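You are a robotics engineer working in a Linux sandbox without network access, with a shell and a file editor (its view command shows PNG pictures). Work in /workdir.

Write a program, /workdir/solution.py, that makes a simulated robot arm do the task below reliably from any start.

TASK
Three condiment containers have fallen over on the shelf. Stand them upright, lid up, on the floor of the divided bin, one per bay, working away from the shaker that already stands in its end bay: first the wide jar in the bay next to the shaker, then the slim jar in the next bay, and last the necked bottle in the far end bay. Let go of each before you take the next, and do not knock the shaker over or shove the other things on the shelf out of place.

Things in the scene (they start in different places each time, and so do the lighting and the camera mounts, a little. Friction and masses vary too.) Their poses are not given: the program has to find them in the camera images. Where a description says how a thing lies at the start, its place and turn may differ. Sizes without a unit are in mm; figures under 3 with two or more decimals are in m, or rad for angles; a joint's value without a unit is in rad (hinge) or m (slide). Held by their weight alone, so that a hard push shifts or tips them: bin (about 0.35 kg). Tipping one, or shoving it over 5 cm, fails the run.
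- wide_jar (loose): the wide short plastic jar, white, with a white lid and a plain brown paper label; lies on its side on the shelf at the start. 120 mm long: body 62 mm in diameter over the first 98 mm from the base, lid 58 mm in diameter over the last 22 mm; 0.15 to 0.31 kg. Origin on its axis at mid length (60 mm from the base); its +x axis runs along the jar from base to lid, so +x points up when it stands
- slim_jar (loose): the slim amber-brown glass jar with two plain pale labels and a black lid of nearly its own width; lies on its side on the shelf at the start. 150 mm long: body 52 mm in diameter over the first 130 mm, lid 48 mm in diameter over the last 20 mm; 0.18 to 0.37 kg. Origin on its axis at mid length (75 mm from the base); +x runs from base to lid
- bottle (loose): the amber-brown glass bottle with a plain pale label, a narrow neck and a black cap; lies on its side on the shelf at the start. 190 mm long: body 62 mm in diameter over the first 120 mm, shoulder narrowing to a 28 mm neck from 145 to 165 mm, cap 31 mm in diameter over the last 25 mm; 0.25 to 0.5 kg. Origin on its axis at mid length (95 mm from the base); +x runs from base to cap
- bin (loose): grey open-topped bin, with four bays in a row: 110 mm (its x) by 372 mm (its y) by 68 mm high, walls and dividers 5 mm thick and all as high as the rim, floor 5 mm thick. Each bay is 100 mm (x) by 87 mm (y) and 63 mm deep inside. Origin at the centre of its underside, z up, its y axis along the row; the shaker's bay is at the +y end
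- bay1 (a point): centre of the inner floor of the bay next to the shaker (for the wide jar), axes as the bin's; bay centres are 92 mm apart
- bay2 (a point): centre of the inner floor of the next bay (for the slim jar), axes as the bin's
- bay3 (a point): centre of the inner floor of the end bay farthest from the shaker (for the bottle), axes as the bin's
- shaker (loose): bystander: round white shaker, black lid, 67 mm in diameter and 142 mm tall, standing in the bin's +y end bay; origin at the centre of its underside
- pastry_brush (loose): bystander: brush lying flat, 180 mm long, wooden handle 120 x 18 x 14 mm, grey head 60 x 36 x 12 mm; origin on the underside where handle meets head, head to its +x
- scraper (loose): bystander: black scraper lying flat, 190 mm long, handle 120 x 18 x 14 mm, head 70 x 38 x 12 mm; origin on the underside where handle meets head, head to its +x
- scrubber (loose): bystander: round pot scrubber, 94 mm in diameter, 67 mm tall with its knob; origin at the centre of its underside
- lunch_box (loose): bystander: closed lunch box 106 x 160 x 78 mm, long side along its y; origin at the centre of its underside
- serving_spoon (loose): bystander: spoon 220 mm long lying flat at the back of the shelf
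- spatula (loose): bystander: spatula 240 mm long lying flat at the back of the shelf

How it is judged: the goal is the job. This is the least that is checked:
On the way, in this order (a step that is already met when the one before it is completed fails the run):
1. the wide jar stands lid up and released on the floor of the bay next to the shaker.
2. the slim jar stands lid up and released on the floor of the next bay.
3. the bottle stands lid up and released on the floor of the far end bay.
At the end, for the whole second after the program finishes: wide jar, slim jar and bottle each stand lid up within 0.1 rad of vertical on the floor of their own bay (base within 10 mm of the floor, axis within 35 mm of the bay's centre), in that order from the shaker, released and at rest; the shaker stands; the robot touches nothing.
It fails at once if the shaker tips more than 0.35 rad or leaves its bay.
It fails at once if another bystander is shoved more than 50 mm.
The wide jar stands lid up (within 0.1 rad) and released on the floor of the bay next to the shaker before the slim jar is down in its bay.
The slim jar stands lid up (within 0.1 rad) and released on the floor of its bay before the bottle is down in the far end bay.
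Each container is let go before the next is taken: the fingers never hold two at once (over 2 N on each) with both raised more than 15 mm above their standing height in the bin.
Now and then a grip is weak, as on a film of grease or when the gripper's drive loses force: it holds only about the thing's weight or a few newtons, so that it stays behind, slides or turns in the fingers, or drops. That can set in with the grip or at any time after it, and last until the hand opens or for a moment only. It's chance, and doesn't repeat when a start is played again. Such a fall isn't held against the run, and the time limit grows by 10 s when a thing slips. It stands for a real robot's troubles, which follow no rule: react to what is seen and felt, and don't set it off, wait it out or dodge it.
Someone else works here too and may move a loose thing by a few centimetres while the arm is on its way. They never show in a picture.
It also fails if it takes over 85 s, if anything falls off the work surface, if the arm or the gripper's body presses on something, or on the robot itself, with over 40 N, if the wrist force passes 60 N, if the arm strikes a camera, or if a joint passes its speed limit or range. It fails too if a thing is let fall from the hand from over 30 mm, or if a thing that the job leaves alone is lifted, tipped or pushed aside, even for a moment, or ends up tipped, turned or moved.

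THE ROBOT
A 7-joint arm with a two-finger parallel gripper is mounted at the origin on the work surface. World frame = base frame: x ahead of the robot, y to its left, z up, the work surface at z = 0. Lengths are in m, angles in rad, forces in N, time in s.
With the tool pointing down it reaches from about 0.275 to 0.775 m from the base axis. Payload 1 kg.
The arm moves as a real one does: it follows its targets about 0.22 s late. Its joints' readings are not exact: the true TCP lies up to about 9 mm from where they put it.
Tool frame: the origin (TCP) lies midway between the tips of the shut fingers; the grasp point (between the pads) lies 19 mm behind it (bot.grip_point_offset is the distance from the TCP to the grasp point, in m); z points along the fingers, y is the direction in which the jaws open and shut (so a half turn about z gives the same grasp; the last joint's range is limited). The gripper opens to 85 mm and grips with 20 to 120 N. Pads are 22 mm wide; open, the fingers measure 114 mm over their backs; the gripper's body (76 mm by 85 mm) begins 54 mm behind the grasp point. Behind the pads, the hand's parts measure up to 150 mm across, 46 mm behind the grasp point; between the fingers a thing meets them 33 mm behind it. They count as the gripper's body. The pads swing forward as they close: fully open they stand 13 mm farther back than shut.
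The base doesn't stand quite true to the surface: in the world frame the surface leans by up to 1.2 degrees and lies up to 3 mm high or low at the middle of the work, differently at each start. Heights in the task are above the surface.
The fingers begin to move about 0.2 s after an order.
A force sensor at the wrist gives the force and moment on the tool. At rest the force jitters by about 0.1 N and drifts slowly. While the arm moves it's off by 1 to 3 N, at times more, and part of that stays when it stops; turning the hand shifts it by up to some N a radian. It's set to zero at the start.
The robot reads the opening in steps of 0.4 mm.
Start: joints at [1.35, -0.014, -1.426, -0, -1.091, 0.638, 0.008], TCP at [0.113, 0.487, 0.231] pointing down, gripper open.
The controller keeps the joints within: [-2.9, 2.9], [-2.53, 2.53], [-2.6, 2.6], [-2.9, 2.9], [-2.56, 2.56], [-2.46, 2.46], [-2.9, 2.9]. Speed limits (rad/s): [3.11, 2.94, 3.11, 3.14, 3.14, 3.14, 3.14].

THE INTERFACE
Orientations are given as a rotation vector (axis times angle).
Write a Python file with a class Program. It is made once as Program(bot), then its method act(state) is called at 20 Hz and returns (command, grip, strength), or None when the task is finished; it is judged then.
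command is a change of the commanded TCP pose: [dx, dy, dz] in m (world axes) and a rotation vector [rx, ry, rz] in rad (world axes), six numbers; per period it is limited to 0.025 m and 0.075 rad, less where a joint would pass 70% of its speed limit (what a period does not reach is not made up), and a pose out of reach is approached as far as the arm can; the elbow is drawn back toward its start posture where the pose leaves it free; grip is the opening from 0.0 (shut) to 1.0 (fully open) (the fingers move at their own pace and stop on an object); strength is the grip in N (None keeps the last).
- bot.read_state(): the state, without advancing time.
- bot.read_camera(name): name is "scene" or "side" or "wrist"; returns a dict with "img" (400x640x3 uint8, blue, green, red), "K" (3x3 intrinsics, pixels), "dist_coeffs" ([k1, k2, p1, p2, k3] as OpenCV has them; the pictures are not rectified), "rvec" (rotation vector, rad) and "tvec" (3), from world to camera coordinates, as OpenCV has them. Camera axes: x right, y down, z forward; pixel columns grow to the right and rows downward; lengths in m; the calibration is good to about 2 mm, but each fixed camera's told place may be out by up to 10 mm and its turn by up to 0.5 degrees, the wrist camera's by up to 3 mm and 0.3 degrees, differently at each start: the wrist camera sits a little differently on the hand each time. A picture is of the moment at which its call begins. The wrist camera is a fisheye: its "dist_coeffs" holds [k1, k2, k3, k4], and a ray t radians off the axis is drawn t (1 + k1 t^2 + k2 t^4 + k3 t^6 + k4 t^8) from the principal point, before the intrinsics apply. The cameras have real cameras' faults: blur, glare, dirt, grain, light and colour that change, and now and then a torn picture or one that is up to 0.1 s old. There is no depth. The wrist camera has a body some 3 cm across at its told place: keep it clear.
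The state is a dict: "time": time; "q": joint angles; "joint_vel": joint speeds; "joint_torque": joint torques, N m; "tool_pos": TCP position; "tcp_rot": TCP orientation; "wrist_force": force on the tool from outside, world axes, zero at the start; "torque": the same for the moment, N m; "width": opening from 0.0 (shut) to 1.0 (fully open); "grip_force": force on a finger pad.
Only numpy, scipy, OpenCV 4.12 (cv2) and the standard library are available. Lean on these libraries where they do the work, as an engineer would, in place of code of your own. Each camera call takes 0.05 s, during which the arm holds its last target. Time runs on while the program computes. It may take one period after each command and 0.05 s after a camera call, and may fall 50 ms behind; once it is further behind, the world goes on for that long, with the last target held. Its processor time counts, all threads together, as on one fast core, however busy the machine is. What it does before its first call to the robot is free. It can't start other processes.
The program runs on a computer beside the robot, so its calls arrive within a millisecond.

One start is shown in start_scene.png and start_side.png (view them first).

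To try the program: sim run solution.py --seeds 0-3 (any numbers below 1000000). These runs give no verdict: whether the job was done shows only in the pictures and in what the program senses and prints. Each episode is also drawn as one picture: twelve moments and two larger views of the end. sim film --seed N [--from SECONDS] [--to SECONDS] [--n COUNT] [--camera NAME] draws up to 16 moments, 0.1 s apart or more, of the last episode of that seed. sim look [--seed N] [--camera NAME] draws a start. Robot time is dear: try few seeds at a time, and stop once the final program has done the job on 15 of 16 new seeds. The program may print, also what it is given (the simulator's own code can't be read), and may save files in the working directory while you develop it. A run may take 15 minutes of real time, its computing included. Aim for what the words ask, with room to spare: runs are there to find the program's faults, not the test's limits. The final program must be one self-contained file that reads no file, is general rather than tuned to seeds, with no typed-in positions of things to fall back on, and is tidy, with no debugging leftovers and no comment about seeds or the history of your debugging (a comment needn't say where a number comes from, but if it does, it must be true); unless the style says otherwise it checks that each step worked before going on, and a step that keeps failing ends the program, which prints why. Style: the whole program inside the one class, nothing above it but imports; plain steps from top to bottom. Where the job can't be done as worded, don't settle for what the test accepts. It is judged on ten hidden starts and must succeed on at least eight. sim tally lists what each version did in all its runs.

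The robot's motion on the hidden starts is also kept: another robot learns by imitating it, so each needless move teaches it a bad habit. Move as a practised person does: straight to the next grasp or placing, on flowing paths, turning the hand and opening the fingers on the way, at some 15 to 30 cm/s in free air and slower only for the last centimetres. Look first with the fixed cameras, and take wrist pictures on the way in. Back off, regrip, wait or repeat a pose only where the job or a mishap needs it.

```bash
cd /workdir; ls -la; sim --help; nproc; python3 -V
```

View /workdir/start_scene.png

View /workdir/start_side.png

```text
total 800
drwxr-xr-x  3 agent agent   4096 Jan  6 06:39 .
drwxr-xr-x 23 root  root    4096 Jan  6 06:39 ..
drwxr-xr-x  2 agent agent   4096 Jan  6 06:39 pics
-rw-r--r--  1 agent agent 308689 Jan  1  1970 start_scene.png
-rw-r--r--  1 agent agent 494486 Jan  1  1970 start_side.png
usage: sim [-h] {run,look,film,tally} ...

positional arguments:
  {run,look,film,tally}

options:
  -h, --help            show this help message and exit
4
Python 3.13.15
```

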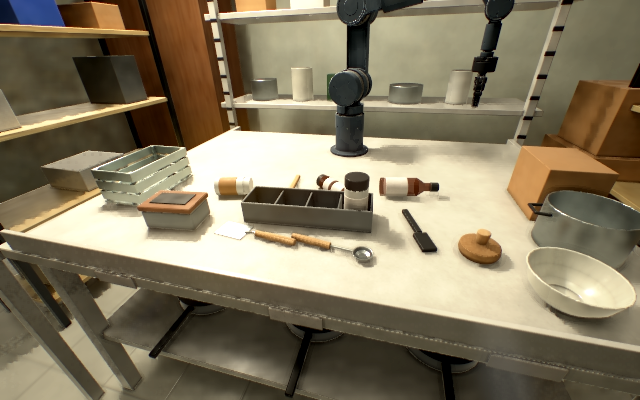

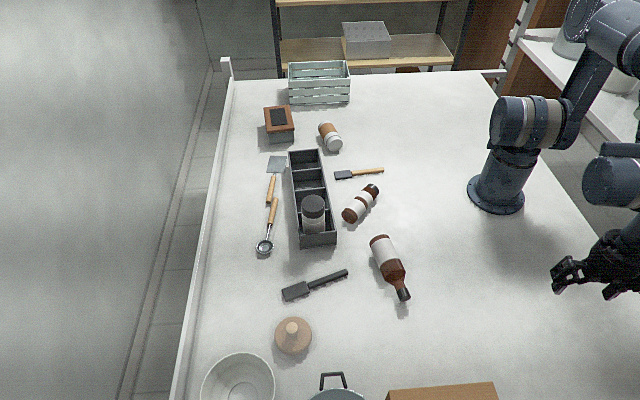

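```bash
cd /workdir; for c in run look film tally; do sim $c --help; done; ls pics; python3 -c "import scipy,numpy,cv2;print(scipy.__version__,numpy.__version__,cv2.__version__)"; pip list 2>/dev/null; sim tally
```

```text
usage: sim run [-h] [--seeds SEEDS] [--film] program

positional arguments:
  program

options:
  -h, --help     show this help message and exit
  --seeds SEEDS
  --film
usage: sim look [-h] [--seed SEED] [--camera CAMERA]

options:
  -h, --help       show this help message and exit
  --seed SEED
  --camera CAMERA
usage: sim film [-h] [--seed SEED] [--from START] [--to STOP] [--n N]
                [--camera CAMERA]

options:
  -h, --help       show this help message and exit
  --seed SEED
  --from START
  --to STOP
  --n N
  --camera CAMERA
usage: sim tally [-h] [program]

positional arguments:
  program

options:
  -h, --help  show this help message and exit
1.16.1 2.3.5 4.12.0
no runs yet
```

```bash
cd /workdir; for s in 0 1 2 3 4 5; do sim look --seed $s; done; sim look --seed 0 --camera wrist;  ls pics
```

```text
picture: /workdir/pics/look_1.png
picture: /workdir/pics/look_2.png
picture: /workdir/pics/look_3.png
picture: /workdir/pics/look_4.png
picture: /workdir/pics/look_5.png
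picture: /workdir/pics/look_6.png
picture: /workdir/pics/look_7.png
look_1.png
look_2.png
look_3.png
look_4.png
look_5.png
look_6.png
look_7.png
```

View /workdir/pics/look_1.png

View /workdir/pics/look_2.png

View /workdir/pics/look_7.png

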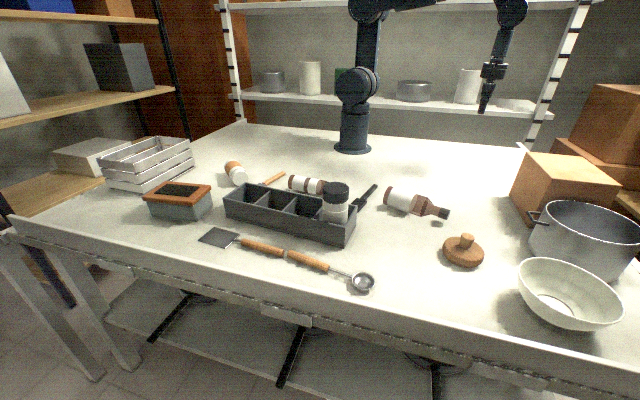

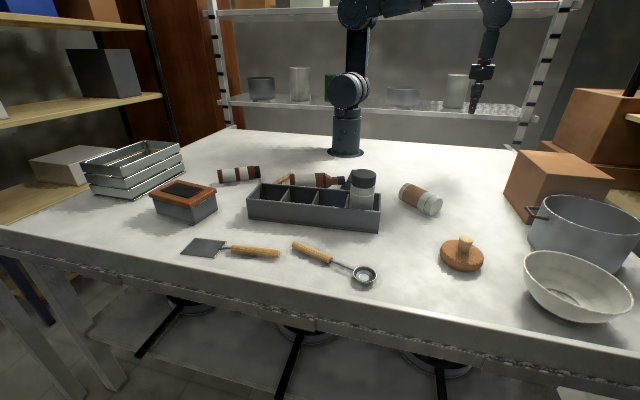

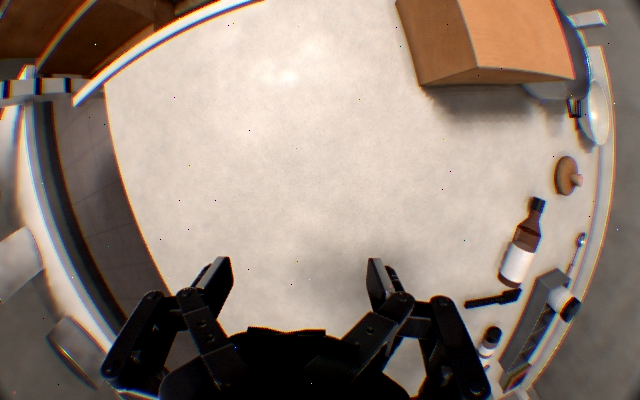

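```bash
cd /workdir; mkdir -p data; cat > grab.py <<'E'
import numpy as np, pickle, time, os
class Program:
    def __init__(s, bot):
        s.bot=bot
        d={'state':bot.read_state()}
        for n in ('scene','side','wrist'):
            d[n]=[bot.read_camera(n) for _ in range(3)]
        print(bot.grip_point_offset, [a for a in dir(bot) if not a.startswith('_')])
        print(d['state'])
        for n in ('scene','side','wrist'):
            print(n,{k:np.round(v,4).tolist() for k,v in d[n][0].items() if k!='img'})
        k=len(os.listdir('/workdir/data'))
        pickle.dump(d,open('/workdir/data/g_%d.pkl'%(time.time()*1000),'wb'))
    def act(s,state):
        return None
E
time sim run grab.py --seeds 0-1; ls data pics
```

```bash
cd /workdir; for s in 0 1 2 3 4 5 6 7 8 9 10 11; do sim look --seed $s --camera side; done; python3 -c "
import cv2,numpy as np,glob,os
f=sorted(glob.glob('pics/look_*.png'),key=os.path.getmtime)[-12:]
im=[cv2.imread(x)[40:400,130:530] for x in f]
cv2.imwrite('m.png',np.vstack([np.hstack(im[i:i+4]) for i in (0,4,8)]))"
```

View /workdir/m.png

```text
seed 0: ran (1.75 s)
  peaks (forces smoothed over 0.04 s; joint_speed as a share of its limit): {'wrist_N': 0.07, 'joint_speed': 0.0}
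  printed:
    0.0187 ['MotionError', 'grip_point_offset', 'read_camera', 'read_state']
    {'time': 0.0, 'q': array([ 1.34957715e+00, -1.37539130e-02, -1.42672014e+00,  6.43944741e-05,
           -1.09149089e+00,  6.38333467e-01,  7.64493667e-03]), 'joint_vel': array([-0.00101732, -0.00042205, -0.00094678, -0.00022195,  0.00077722,
            0.00153407, -0.0001226 ]), 'joint_torque': array([-4.45363187e-02, -3.60388108e+01,  3.65500790e+01, -1.06224536e+00,
            1.87209810e+00,  3.66058925e-02,  4.09878048e-03]), 'tool_pos': array([0.1133207 , 0.486678  , 0.23071042]), 'tcp_rot': array([ 2.46000209e+00,  1.95283861e+00, -1.52715815e-03]), 'wrist_force': array([0., 0., 0.]), 'torque': array([-0.00393194, -0.00254333, -0.00591427]), 'grip_force': 0.0, 'width': 0.9985362997658079}
    scene {'K': [[273.2963, 0.0, 319.5], [0.0, 273.2963, 199.5], [0.0, 0.0, 1.0]], 'dist_coeffs': [-0.0058, 0.0002, 0.0, 0.0, 0.0], 'rvec': [1.3637, 1.8563, -1.0376], 'tvec': [0.1569, -0.2402, 1.3446]}
    side {'K': [[366.18, 0.0, 321.49], [0.0, 366.23, 195.12], [0.0, 0.0, 1.0]], 'dist_coeffs': [-0.033, 0.0374, 0.0003, -0.0001, -0.013], 'rvec': [0.0668, 2.8977, -1.1119], 'tvec': [0.5939, 0.0184, 1.2052]}
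    wrist {'K': [[246.688, 0.0, 319.104], [0.0, 246.68, 209.38], [0.0, 0.0, 1.0]], 'dist_coeffs': [-0.0226, 0.0027, -0.0017, -0.0], 'rvec': [-2.8078, 0.3203, 0.0516], 'tvec': [-0.014, 0.4341, 0.5351]}
seed 1: ran (1.75 s)
  peaks (forces smoothed over 0.04 s; joint_speed as a share of its limit): {'wrist_N': 0.03, 'joint_speed': 0.0}
  printed:
    0.0187 ['MotionError', 'grip_point_offset', 'read_camera', 'read_state']
    {'time': 0.0, 'q': array([ 1.34961331e+00, -1.37364081e-02, -1.42676905e+00,  3.89939693e-05,
           -1.09148433e+00,  6.38413802e-01,  7.58785321e-03]), 'joint_vel': array([-7.64214509e-04, -8.79141964e-05,  6.77635290e-04,  6.50246943e-04,
            1.88722933e-03,  1.92859965e-03,  5.50328876e-04]), 'joint_torque': array([-4.92248557e-01, -3.53183428e+01,  2.89599021e+01, -1.12045765e+00,
            1.94560937e+00,  8.34963438e-03,  4.07177001e-03]), 'tool_pos': array([0.11330474, 0.48664016, 0.23067787]), 'tcp_rot': array([ 2.45983069e+00,  1.95288147e+00, -1.67377062e-03]), 'wrist_force': array([0., 0., 0.]), 'torque': array([ 0.00583626, -0.01335309,  0.00395065]), 'grip_force': 0.0, 'width': 0.9985362997658079}
    scene {'K': [[273.2963, 0.0, 319.5], [0.0, 273.2963, 199.5], [0.0, 0.0, 1.0]], 'dist_coeffs': [-0.0058, 0.0002, 0.0, 0.0, 0.0], 'rvec': [1.374, 1.7842, -1.0631], 'tvec': [0.1301, -0.2333, 1.3384]}
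    side {'K': [[366.18, 0.0, 321.49], [0.0, 366.23, 195.12], [0.0, 0.0, 1.0]], 'dist_coeffs': [-0.033, 0.0374, 0.0003, -0.0001, -0.013], 'rvec': [0.13, 2.8909, -1.1267], 'tvec': [0.5895, -0.01, 1.2329]}
    wrist {'K': [[246.688, 0.0, 319.104], [0.0, 246.68, 209.38], [0.0, 0.0, 1.0]], 'dist_coeffs': [-0.0226, 0.0027, -0.0017, -0.0], 'rvec': [-2.8078, 0.3203, 0.0516], 'tvec': [-0.014, 0.4341, 0.5351]}
2 run
data:
g_1799217658913.pkl
g_1799217659800.pkl

pics:
look_1.png
look_2.png
look_3.png
look_4.png
look_5.png
look_6.png
look_7.png

real	0m10.574s
user	0m0.049s
sys	0m0.012s
```

```text
picture: /workdir/pics/look_8.png
picture: /workdir/pics/look_9.png
picture: /workdir/pics/look_10.png
picture: /workdir/pics/look_11.png
picture: /workdir/pics/look_12.png
picture: /workdir/pics/look_13.png
picture: /workdir/pics/look_14.png
picture: /workdir/pics/look_15.png
picture: /workdir/pics/look_16.png
picture: /workdir/pics/look_17.png
picture: /workdir/pics/look_18.png
picture: /workdir/pics/look_19.png
```

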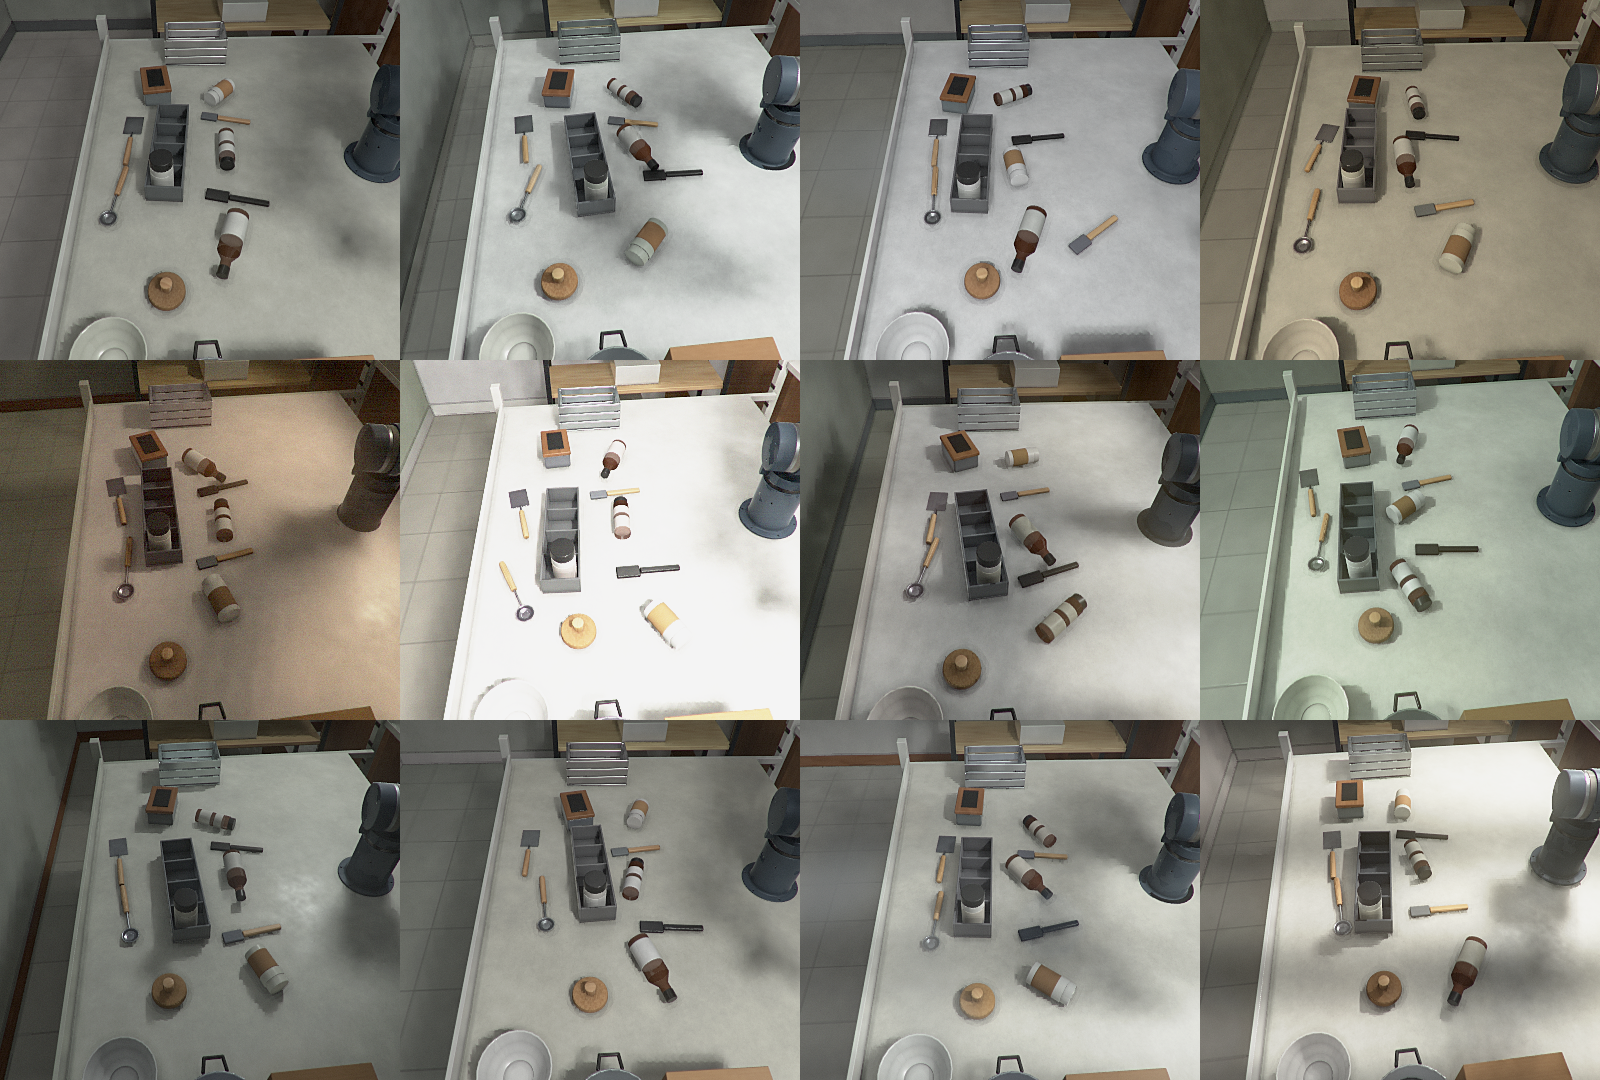

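```bash
cd /workdir; cat > c.py <<'E'
import pickle,glob,numpy as np,cv2
from scipy.spatial.transform import Rotation as R
np.set_printoptions(precision=4,suppress=True)
out=[]
for f in sorted(glob.glob('data/g_*')):
    d=pickle.load(open(f,'rb'))
    for n in ('scene','side','wrist'):
        c=d[n][0]; Rc=R.from_rotvec(c['rvec']).as_matrix(); p=-Rc.T@np.array(c['tvec'])
        print(n,p,Rc[2])
    T=R.from_rotvec(d['state']['tcp_rot']).as_matrix()
    print(T); print('cam in tool',T.T@(p-d['state']['tool_pos']),'\n',T.T@Rc.T)
    row=[]
    for n in ('side','scene'):
        c=d[n][0]
        X,Y=np.meshgrid(np.arange(.2,.9,.001),np.arange(-.5,.5,.001))
        P=np.stack([X,Y,X*0+.03],-1).reshape(-1,3)
        uv=cv2.projectPoints(P,np.array(c['rvec']),np.array(c['tvec']),np.array(c['K']),np.array(c['dist_coeffs']))[0].reshape(*X.shape,2).astype('f4')
        im=cv2.remap(c['img'],uv,None,cv2.INTER_CUBIC)
        im[::100]=(0,0,255); im[:,::100]=(0,0,255)
        row.append(im)
    out.append(np.hstack(row))
cv2.imwrite('m.png',out[1])
E
python3 c.py
```

View /workdir/m.png

```text
scene [1.273  0.2075 0.4761] [-0.8269 -0.2367 -0.5101]
side [0.6528 0.7592 0.8961] [-0.05   -0.6676 -0.7428]
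wrist [0.1442 0.5612 0.373 ] [-0.0705 -0.3038 -0.9501]
[[ 0.2269  0.9739 -0.0003]
 [ 0.9739 -0.2269 -0.0012]
 [-0.0012 -0.0001 -1.    ]]
cam in tool [ 0.0795  0.0131 -0.1424] 
 [[ 0.0016 -0.9505 -0.3107]
 [ 1.      0.0016  0.0003]
 [ 0.0002 -0.3107  0.9505]]
scene [1.2848 0.1907 0.4189] [-0.8572 -0.2146 -0.4681]
side [0.6667 0.7843 0.8989] [-0.0641 -0.6738 -0.7362]
wrist [0.1442 0.5612 0.373 ] [-0.0705 -0.3038 -0.9501]
[[ 0.2268  0.9739 -0.0003]
 [ 0.9739 -0.2268 -0.0013]
 [-0.0013 -0.     -1.    ]]
cam in tool [ 0.0795  0.0132 -0.1424] 
 [[ 0.0016 -0.9505 -0.3106]
 [ 1.      0.0016  0.0002]
 [ 0.0003 -0.3106  0.9505]]
```

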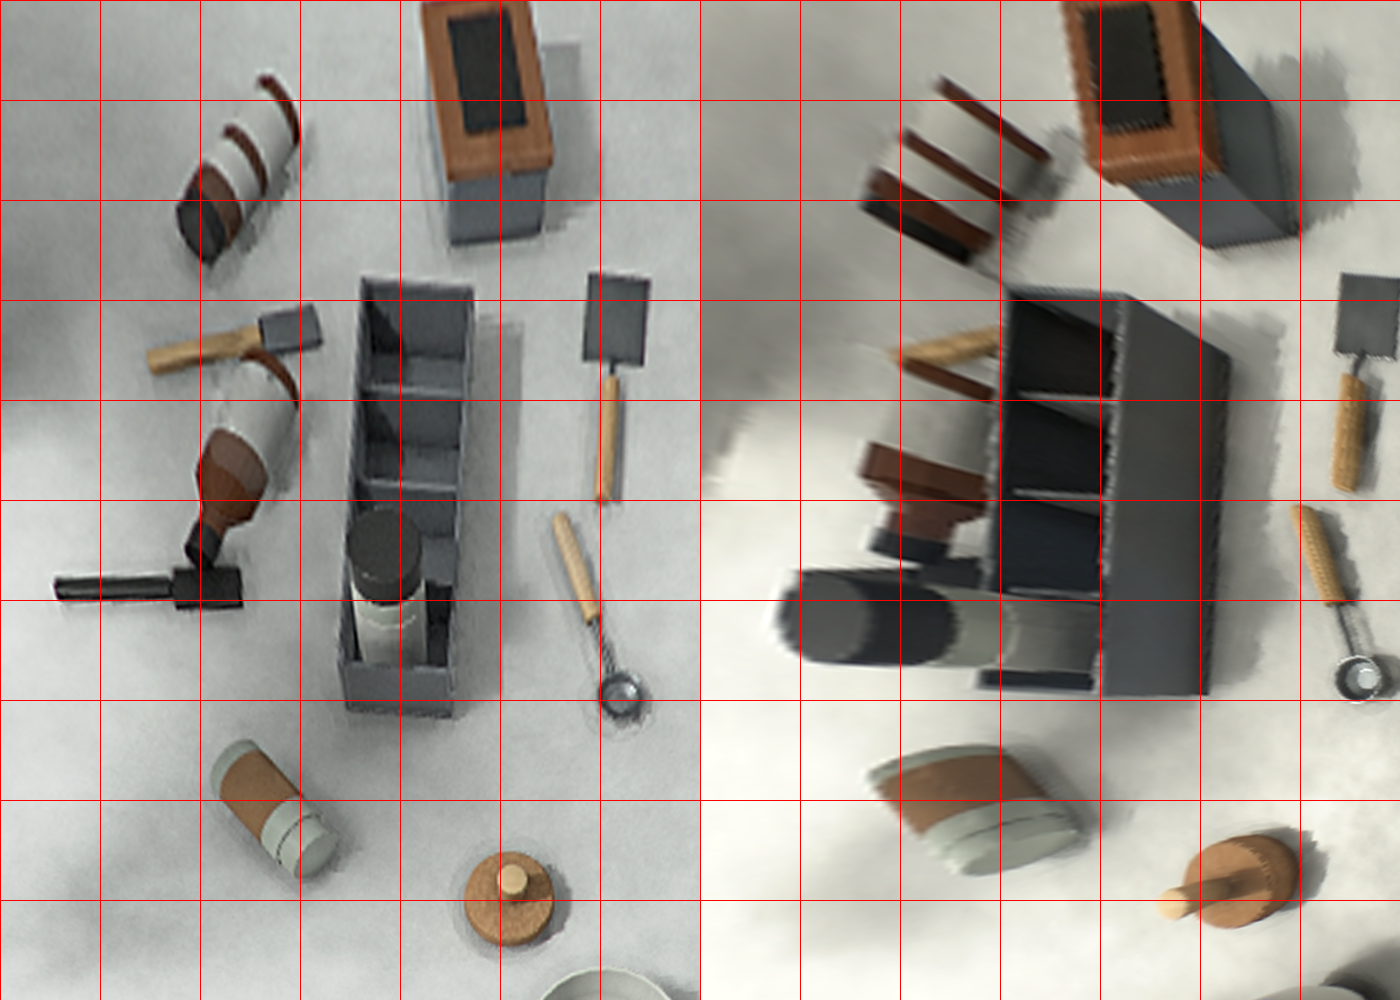

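```bash
cd /workdir; cat > explore.py <<'E'
import numpy as np, pickle, time, os
from scipy.spatial.transform import Rotation as R, Slerp
def ori(az,tilt,flip=False):
    # hand leans toward azimuth az by tilt; camera on the upper side unless flip
    l=np.array([np.cos(az),np.sin(az),0]); up=np.array([0,0,1.])
    z=-np.cos(tilt)*up-np.sin(tilt)*l
    x=-np.cos(tilt)*l+np.sin(tilt)*up
    if flip:x=-x
    return R.from_matrix(np.c_[x,np.cross(z,x),z])
class Program:
    def __init__(s, bot):
        s.bot=bot; s.log=[]; s.pics=[]; s.g=s.run(); s.st=bot.read_state()
    def snap(s,names=('wrist',)):
        for n in names:
            st=s.bot.read_state(); s.pics.append((n,st,s.bot.read_camera(n)))
    def run(s):
        p=np.array(s.st['tool_pos']); r=R.from_rotvec(s.st['tcp_rot'])
        s.snap(('side','scene','wrist'))
        h=np.pi/2
        W=[((.44,.28,.16),ori(h,.3,True),2.2),((.44,.28,.10),ori(h,.5,True),1),((.43,.1,.2),ori(h,.5,True),1.5),((.43,-.05,.11),ori(h,.5,True),1.5),((.43,-.33,.16),ori(2.2,.4,True),2),((.43,-.33,.10),ori(2.2,.5,True),1),
           ((.5,-.2,.3),ori(-h,.5),2.5),((.6,-.05,.24),ori(-h,1.0),2),((.6,-.14,.16),ori(-h,1.0),1.5),((.5,-.1,.3),ori(-h+.6,.8),2),((.45,0,.25),ori(0,.5),2.5),((.45,.1,.25),ori(.8,.5),2)]
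        for p1,r1,T in W:
            n=int(T/.05); sl=Slerp([0,1],R.concatenate([r,r1])); p0=p.copy(); p1=np.array(p1)
            for i in range(1,n+1):
                u=i/n; u=u*u*(3-2*u)
                pn=p0+(p1-p0)*u; rn=sl(u)
                c=np.r_[pn-p,(rn*r.inv()).as_rotvec()]; p,r=pn,rn
                s.log.append((s.st,p.copy(),r.as_rotvec()))
                yield c,1.0,None
            for i in range(10):
                s.log.append((s.st,p.copy(),r.as_rotvec()))
                yield np.zeros(6),1.0,None
            print(np.round(s.st['q'],2),np.round(s.st['tool_pos']-p,4),np.round((R.from_rotvec(s.st['tcp_rot'])*r.inv()).as_rotvec(),3),np.round(s.st['wrist_force'],1))
            s.snap()
        pickle.dump((s.log,s.pics),open('/workdir/data/e_%d.pkl'%(time.time()*1000),'wb'))
    def act(s,state):
        s.st=state
        return next(s.g,None)
E
time sim run explore.py --seeds 1; python3 -c "
import pickle,glob,cv2,numpy as np
l,p=pickle.load(open(sorted(glob.glob('data/e_*'))[-1],'rb'))
im=[x[2]['img'] for x in p[3:]]
cv2.imwrite('m.png',np.vstack([np.hstack(im[i:i+3]) for i in (0,3,6,9)]))"
```

View /workdir/m.png

```text
seed 1: ran (29.75 s)
  peaks (forces smoothed over 0.04 s; joint_speed as a share of its limit): {'wrist_N': 0.85, 'joint_speed': 0.69}
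  printed:
    [ 0.75  0.27 -1.31 -0.22 -1.03  0.74 -0.84] [-0.0004  0.0006  0.0009] [ 0.002 -0.     0.   ] [1.  2.3 0.7]
    [ 0.84  0.46 -1.26 -0.33 -0.99  0.8  -0.75] [0.0003 0.0003 0.0012] [ 0.002 -0.001 -0.   ] [0.7 3.1 1.1]
    [ 0.63  0.04 -1.53 -0.41 -1.17  0.69 -1.  ] [0.0001 0.0007 0.0002] [0.001 0.    0.   ] [0.7 3.1 0.8]
    [ 0.36 -0.07 -1.84 -0.47 -1.13  0.43 -1.17] [0.0003 0.0008 0.0009] [ 0.002 -0.     0.001] [1.1 3.1 1.1]
    [-0.52 -0.25 -1.85 -0.17 -1.01  0.16 -2.68] [-0.0001  0.0005  0.0006] [-0.     0.001  0.   ] [1.1 5.2 1. ]
    [-0.47 -0.28 -2.05 -0.27 -0.93  0.01 -2.56] [0.0005 0.0001 0.0012] [ 0.001 -0.    -0.   ] [0.6 5.4 1.6]
    [-0.69  0.35 -0.99  0.44 -1.04  1.05 -2.09] [-0.0001  0.0005  0.0006] [ 0.001 -0.     0.001] [ 0.9 -0.7 -2.4]
    [-0.6   0.63 -1.02  0.88 -0.95  1.07 -1.99] [-0.0006  0.0003  0.0009] [0.002 0.001 0.001] [ 1.  -0.8 -4.2]
    [-0.69  0.85 -0.86  0.81 -0.87  1.17 -2.12] [0.0001 0.0005 0.001 ] [ 0.001 -0.     0.   ] [ 1.  -0.8 -4.5]
    [-0.51  0.65 -0.73  0.52 -1.02  1.42 -2.39] [ 0.0005 -0.0002  0.002 ] [-0.    -0.002 -0.   ] [ 2.9  2.5 -3.3]
    [-0.1   1.52  0.85  0.23 -1.95  1.05 -2.9 ] [ 0.015  -0.0127  0.0104] [ 0.019  0.038 -0.129] [ 2.9  7.5 -2. ]
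    [ 0.23  1.93  1.45  0.58 -1.33  1.92 -2.9 ] [-0.0524  0.046   0.0327] [ 0.07   0.122 -0.252] [-0.3  9.2 -2. ]
seed 1 drawn, picture: /workdir/pics/film_3_1.png
1 run

real	0m42.797s
user	0m0.031s
sys	0m0.011s
```

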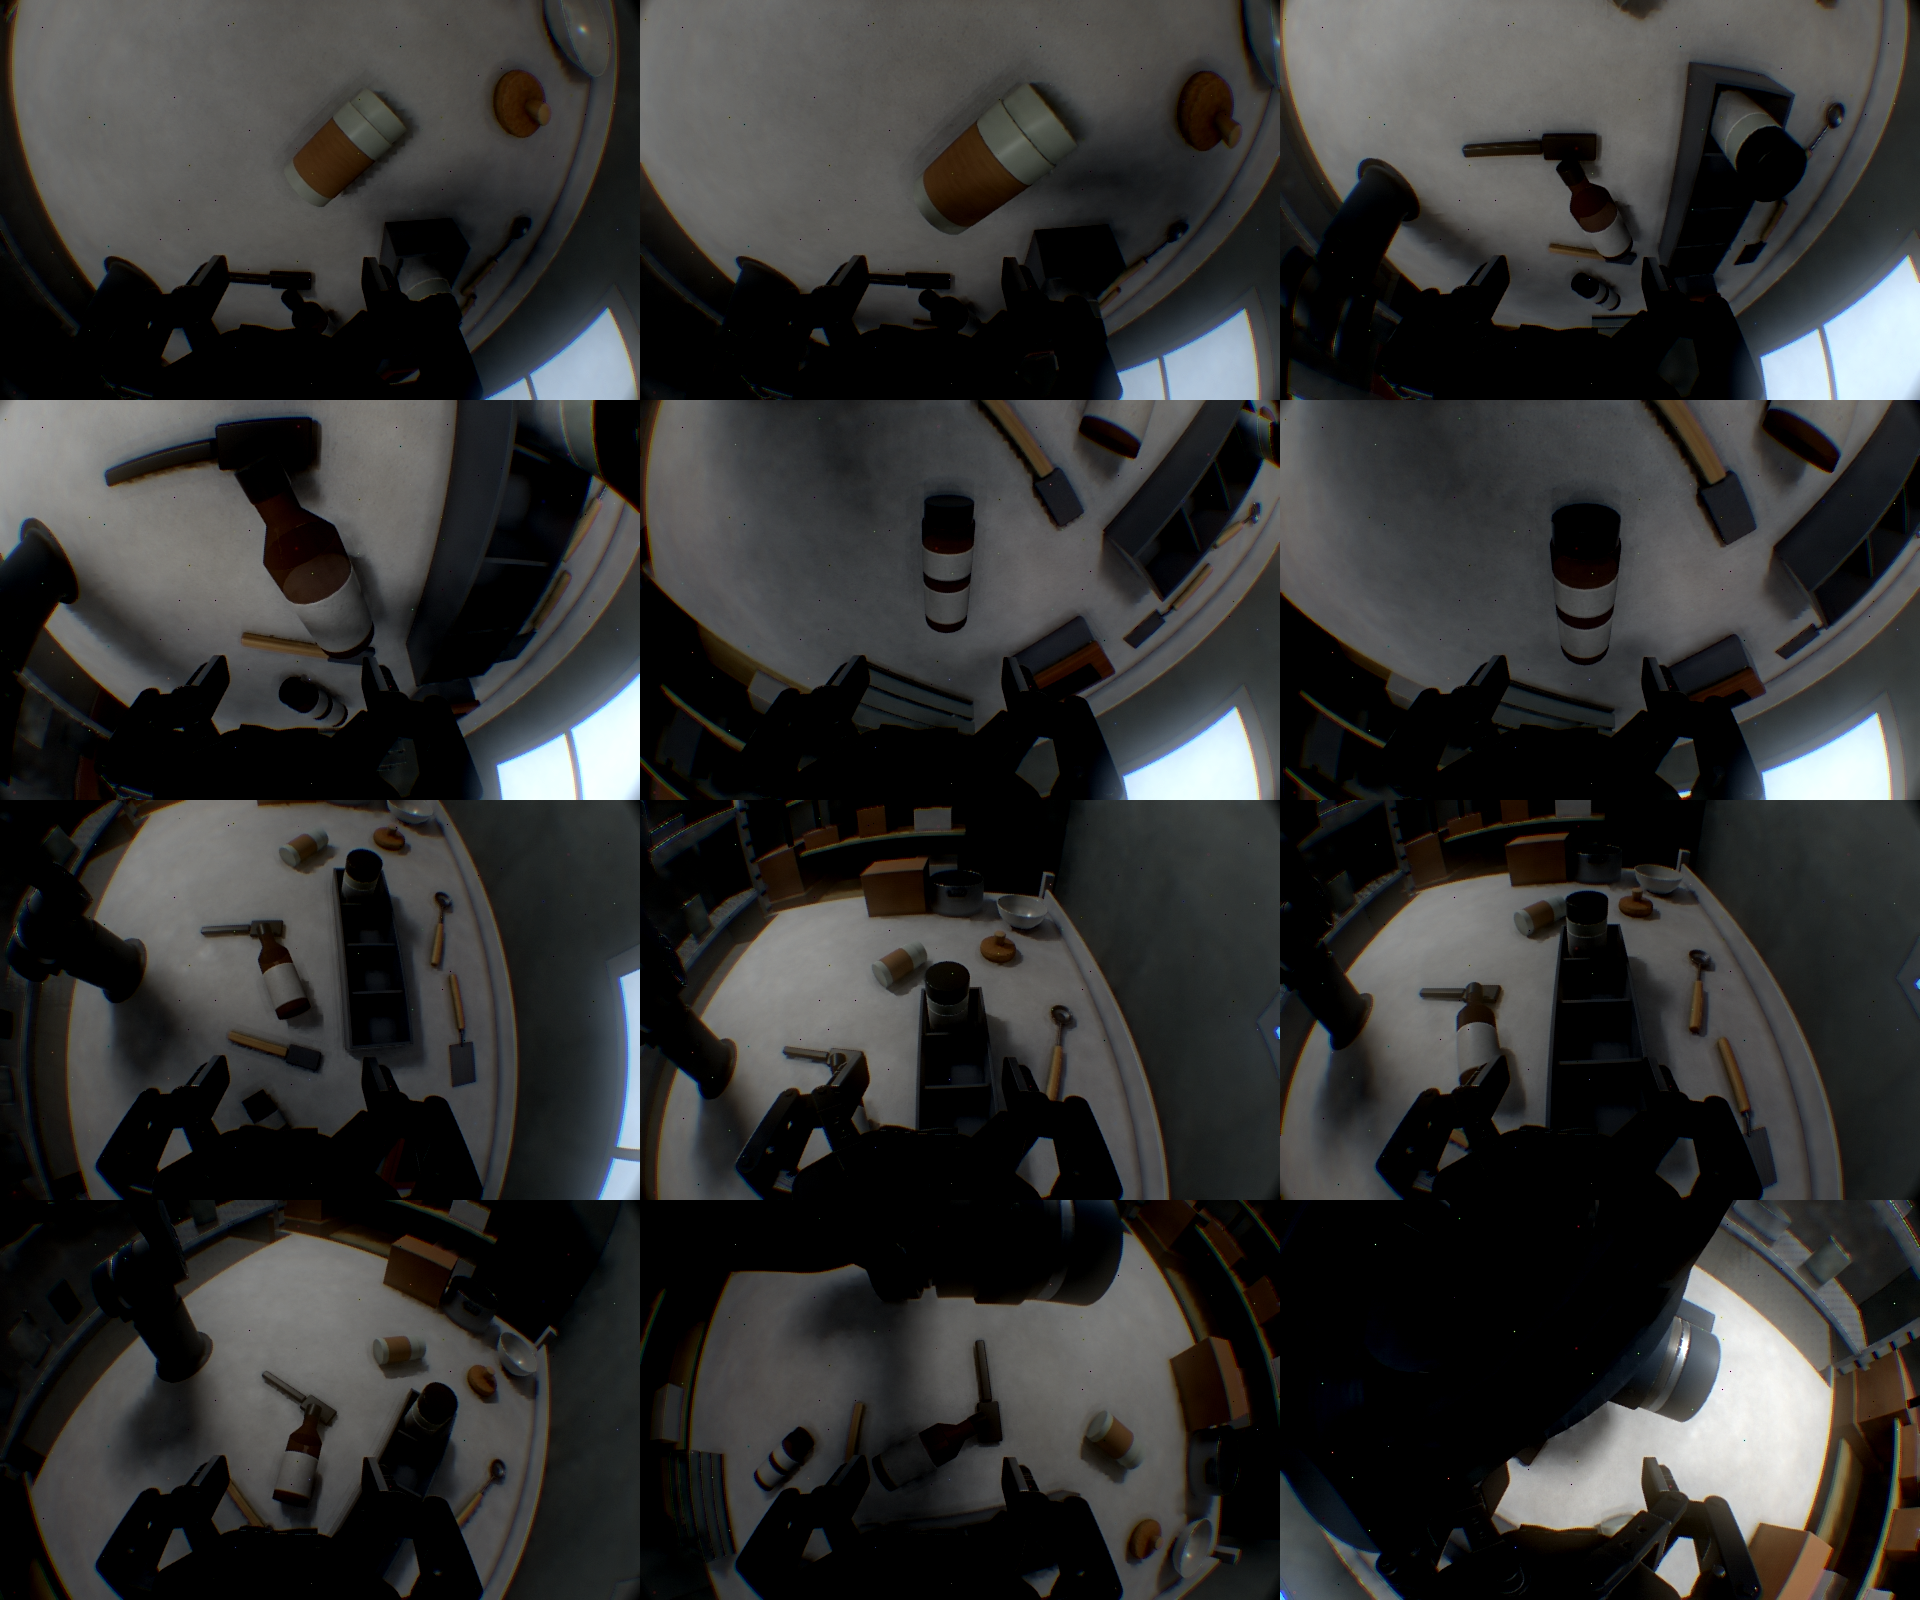

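```bash
cd /workdir; cat > kin.py <<'E'
import pickle,glob,numpy as np
from scipy.spatial.transform import Rotation as R
from scipy.optimize import least_squares
np.set_printoptions(precision=4,suppress=True,linewidth=150)
l,p=pickle.load(open(sorted(glob.glob('data/e_*'))[-1],'rb'))
Q=np.array([x[0]['q'] for x in l]);P=np.array([x[0]['tool_pos'] for x in l]);Rr=R.from_rotvec([x[0]['tcp_rot'] for x in l])
import itertools
def fk(Q,ax,off,R0):
    Rm=R.identity(len(Q)); p=np.zeros((len(Q),3))
    for i in range(7):
        p=p+Rm.apply(off[i]); Rm=Rm*R.from_rotvec(Q[:,i,None]*ax[i])
    return p+Rm.apply(off[7]),Rm*R0
best=[]
Z=np.array([0,0,1.]);Y=np.array([0,1.,0])
for s in itertools.product([1,-1],repeat=7):
    ax=np.array([Z,Y,Y,Z,Y,Y,Z])*np.array(s)[:,None]
    _,r=fk(Q[::20],ax,np.zeros((8,3)),R.identity())
    d=r.inv()*Rr[::20]; m=d.mean(); best.append(((d*m.inv()).magnitude().mean(),s,m.as_rotvec()))
best.sort(key=lambda x:x[0]); print(best[:3])
_,s,m=best[0]; ax=np.array([Z,Y,Y,Z,Y,Y,Z])*np.array(s)[:,None]
def res(x): return np.r_[(fk(Q,ax,x.reshape(8,3),R.from_rotvec(m))[0]-P).ravel(),1e-3*x*np.tile([1,1,.1],8)]
o=least_squares(res,np.zeros(24)); print(o.x.reshape(8,3),np.abs(o.fun[:-24]).max())
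# lag
C=np.array([x[1] for x in l]); t=np.array([x[0]['time'] for x in l])
for i in range(0,60,2): print(t[i].round(2),C[i],P[i],l[i][0]['wrist_force'])
E
python3 kin.py
```

View /workdir/pics/film_3_1.png

```text
[(np.float64(1.3415360512698375e-15), (1, 1, -1, 1, -1, 1, 1), array([-0.    ,  0.    ,  3.1416])), (np.float64(0.44936962205934466), (1, -1, 1, -1, -1, 1, -1), array([-3.0986, -0.0538,  0.246 ])), (np.float64(0.6193437103469971), (1, 1, 1, -1, 1, -1, 1), array([0.2007, 0.048 , 2.8128]))]
[[ 0.      0.      0.1445]
 [ 0.      0.0026  0.1445]
 [ 0.      0.0026  0.292 ]
 [-0.      0.0026  0.2156]
 [ 0.     -0.0039  0.2156]
 [ 0.     -0.0039  0.1314]
 [ 0.     -0.0039  0.1562]
 [ 0.      0.      0.1562]] 2.464087267561865e-10
0.0 [0.1138 0.4863 0.2306] [0.1133 0.4866 0.2307] [0. 0. 0.]
0.25 [0.1177 0.4839 0.2297] [0.1133 0.4866 0.2307] [-0.0499  0.0071 -0.318 ]
0.35 [0.125  0.4792 0.2281] [0.1134 0.4866 0.2307] [-0.3658  0.2001  0.3369]
0.45 [0.1355 0.4726 0.2259] [0.116  0.486  0.2307] [-0.7865  0.3464  0.2784]
0.55 [0.1487 0.4642 0.223 ] [0.1219 0.4834 0.2302] [0.1383 1.4666 1.0477]
0.65 [0.1644 0.4544 0.2196] [0.1305 0.4777 0.2279] [-0.1741  0.7014 -1.0811]
0.75 [0.182  0.4432 0.2158] [0.1425 0.4697 0.2251] [ 0.2752  1.1538 -2.1477]
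0.85 [0.2013 0.431  0.2116] [0.1566 0.4611 0.2227] [-0.8505 -0.0749 -0.395 ]
0.95 [0.2219 0.4179 0.2072] [0.173  0.4512 0.221 ] [ 0.2424  0.6848 -0.0024]
1.05 [0.2434 0.4043 0.2025] [0.1914 0.4402 0.2187] [-1.2552  0.2235  1.7778]
1.15 [0.2655 0.3904 0.1977] [0.2111 0.428  0.2147] [-1.5066 -0.1451 -1.4301]
1.25 [0.2878 0.3763 0.1929] [0.2317 0.4144 0.2094] [0.3987 1.0511 0.6083]
1.35 [0.3099 0.3623 0.1882] [0.2521 0.3989 0.2028] [0.2111 0.8608 1.0248]
1.45 [0.3314 0.3487 0.1835] [0.2728 0.3831 0.1967] [ 2.2985  2.1512 -0.5634]
1.55 [0.352  0.3357 0.179 ] [0.2947 0.3694 0.192 ] [0.4182 2.1164 0.725 ]
1.65 [0.3713 0.3235 0.1749] [0.3163 0.356  0.1876] [-0.4764  3.505  -0.0122]
1.75 [0.389  0.3123 0.171 ] [0.3371 0.3427 0.1831] [ 0.034   2.0173 -0.2642]
1.85 [0.4046 0.3024 0.1677] [0.3568 0.3301 0.1788] [1.5683 2.3004 3.6538]
1.95 [0.4178 0.294  0.1648] [0.3751 0.3184 0.1748] [ 2.4974  2.6908 -0.1839]
2.05 [0.4283 0.2874 0.1625] [0.3917 0.3077 0.1712] [0.6763 2.1271 0.9974]
2.15 [0.4357 0.2828 0.1609] [0.406  0.2985 0.168 ] [1.2472 3.4806 0.0705]
2.25 [0.4395 0.2803 0.1601] [0.4184 0.2912 0.1655] [2.5762 2.3373 0.0552]
2.35 [0.44 0.28 0.16] [0.4282 0.2862 0.1634] [1.3026 2.3722 1.1358]
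2.45 [0.44 0.28 0.16] [0.4343 0.2831 0.1619] [1.0425 1.4827 0.8433]
2.55 [0.44 0.28 0.16] [0.4372 0.2816 0.161 ] [0.8069 2.2764 0.2516]
2.65 [0.44 0.28 0.16] [0.4385 0.281  0.1609] [0.8745 2.4456 0.9771]
2.75 [0.44 0.28 0.16] [0.4392 0.2808 0.1609] [0.9009 2.0947 0.7903]
2.85 [0.44   0.28   0.1596] [0.4396 0.2806 0.1609] [0.9867 2.3052 0.7276]
3.0 [0.44   0.28   0.1564] [0.4399 0.2805 0.1607] [0.2352 2.2383 0.789 ]
3.1 [0.44   0.28   0.1506] [0.4403 0.28   0.1602] [0.3552 2.3051 0.8316]
```

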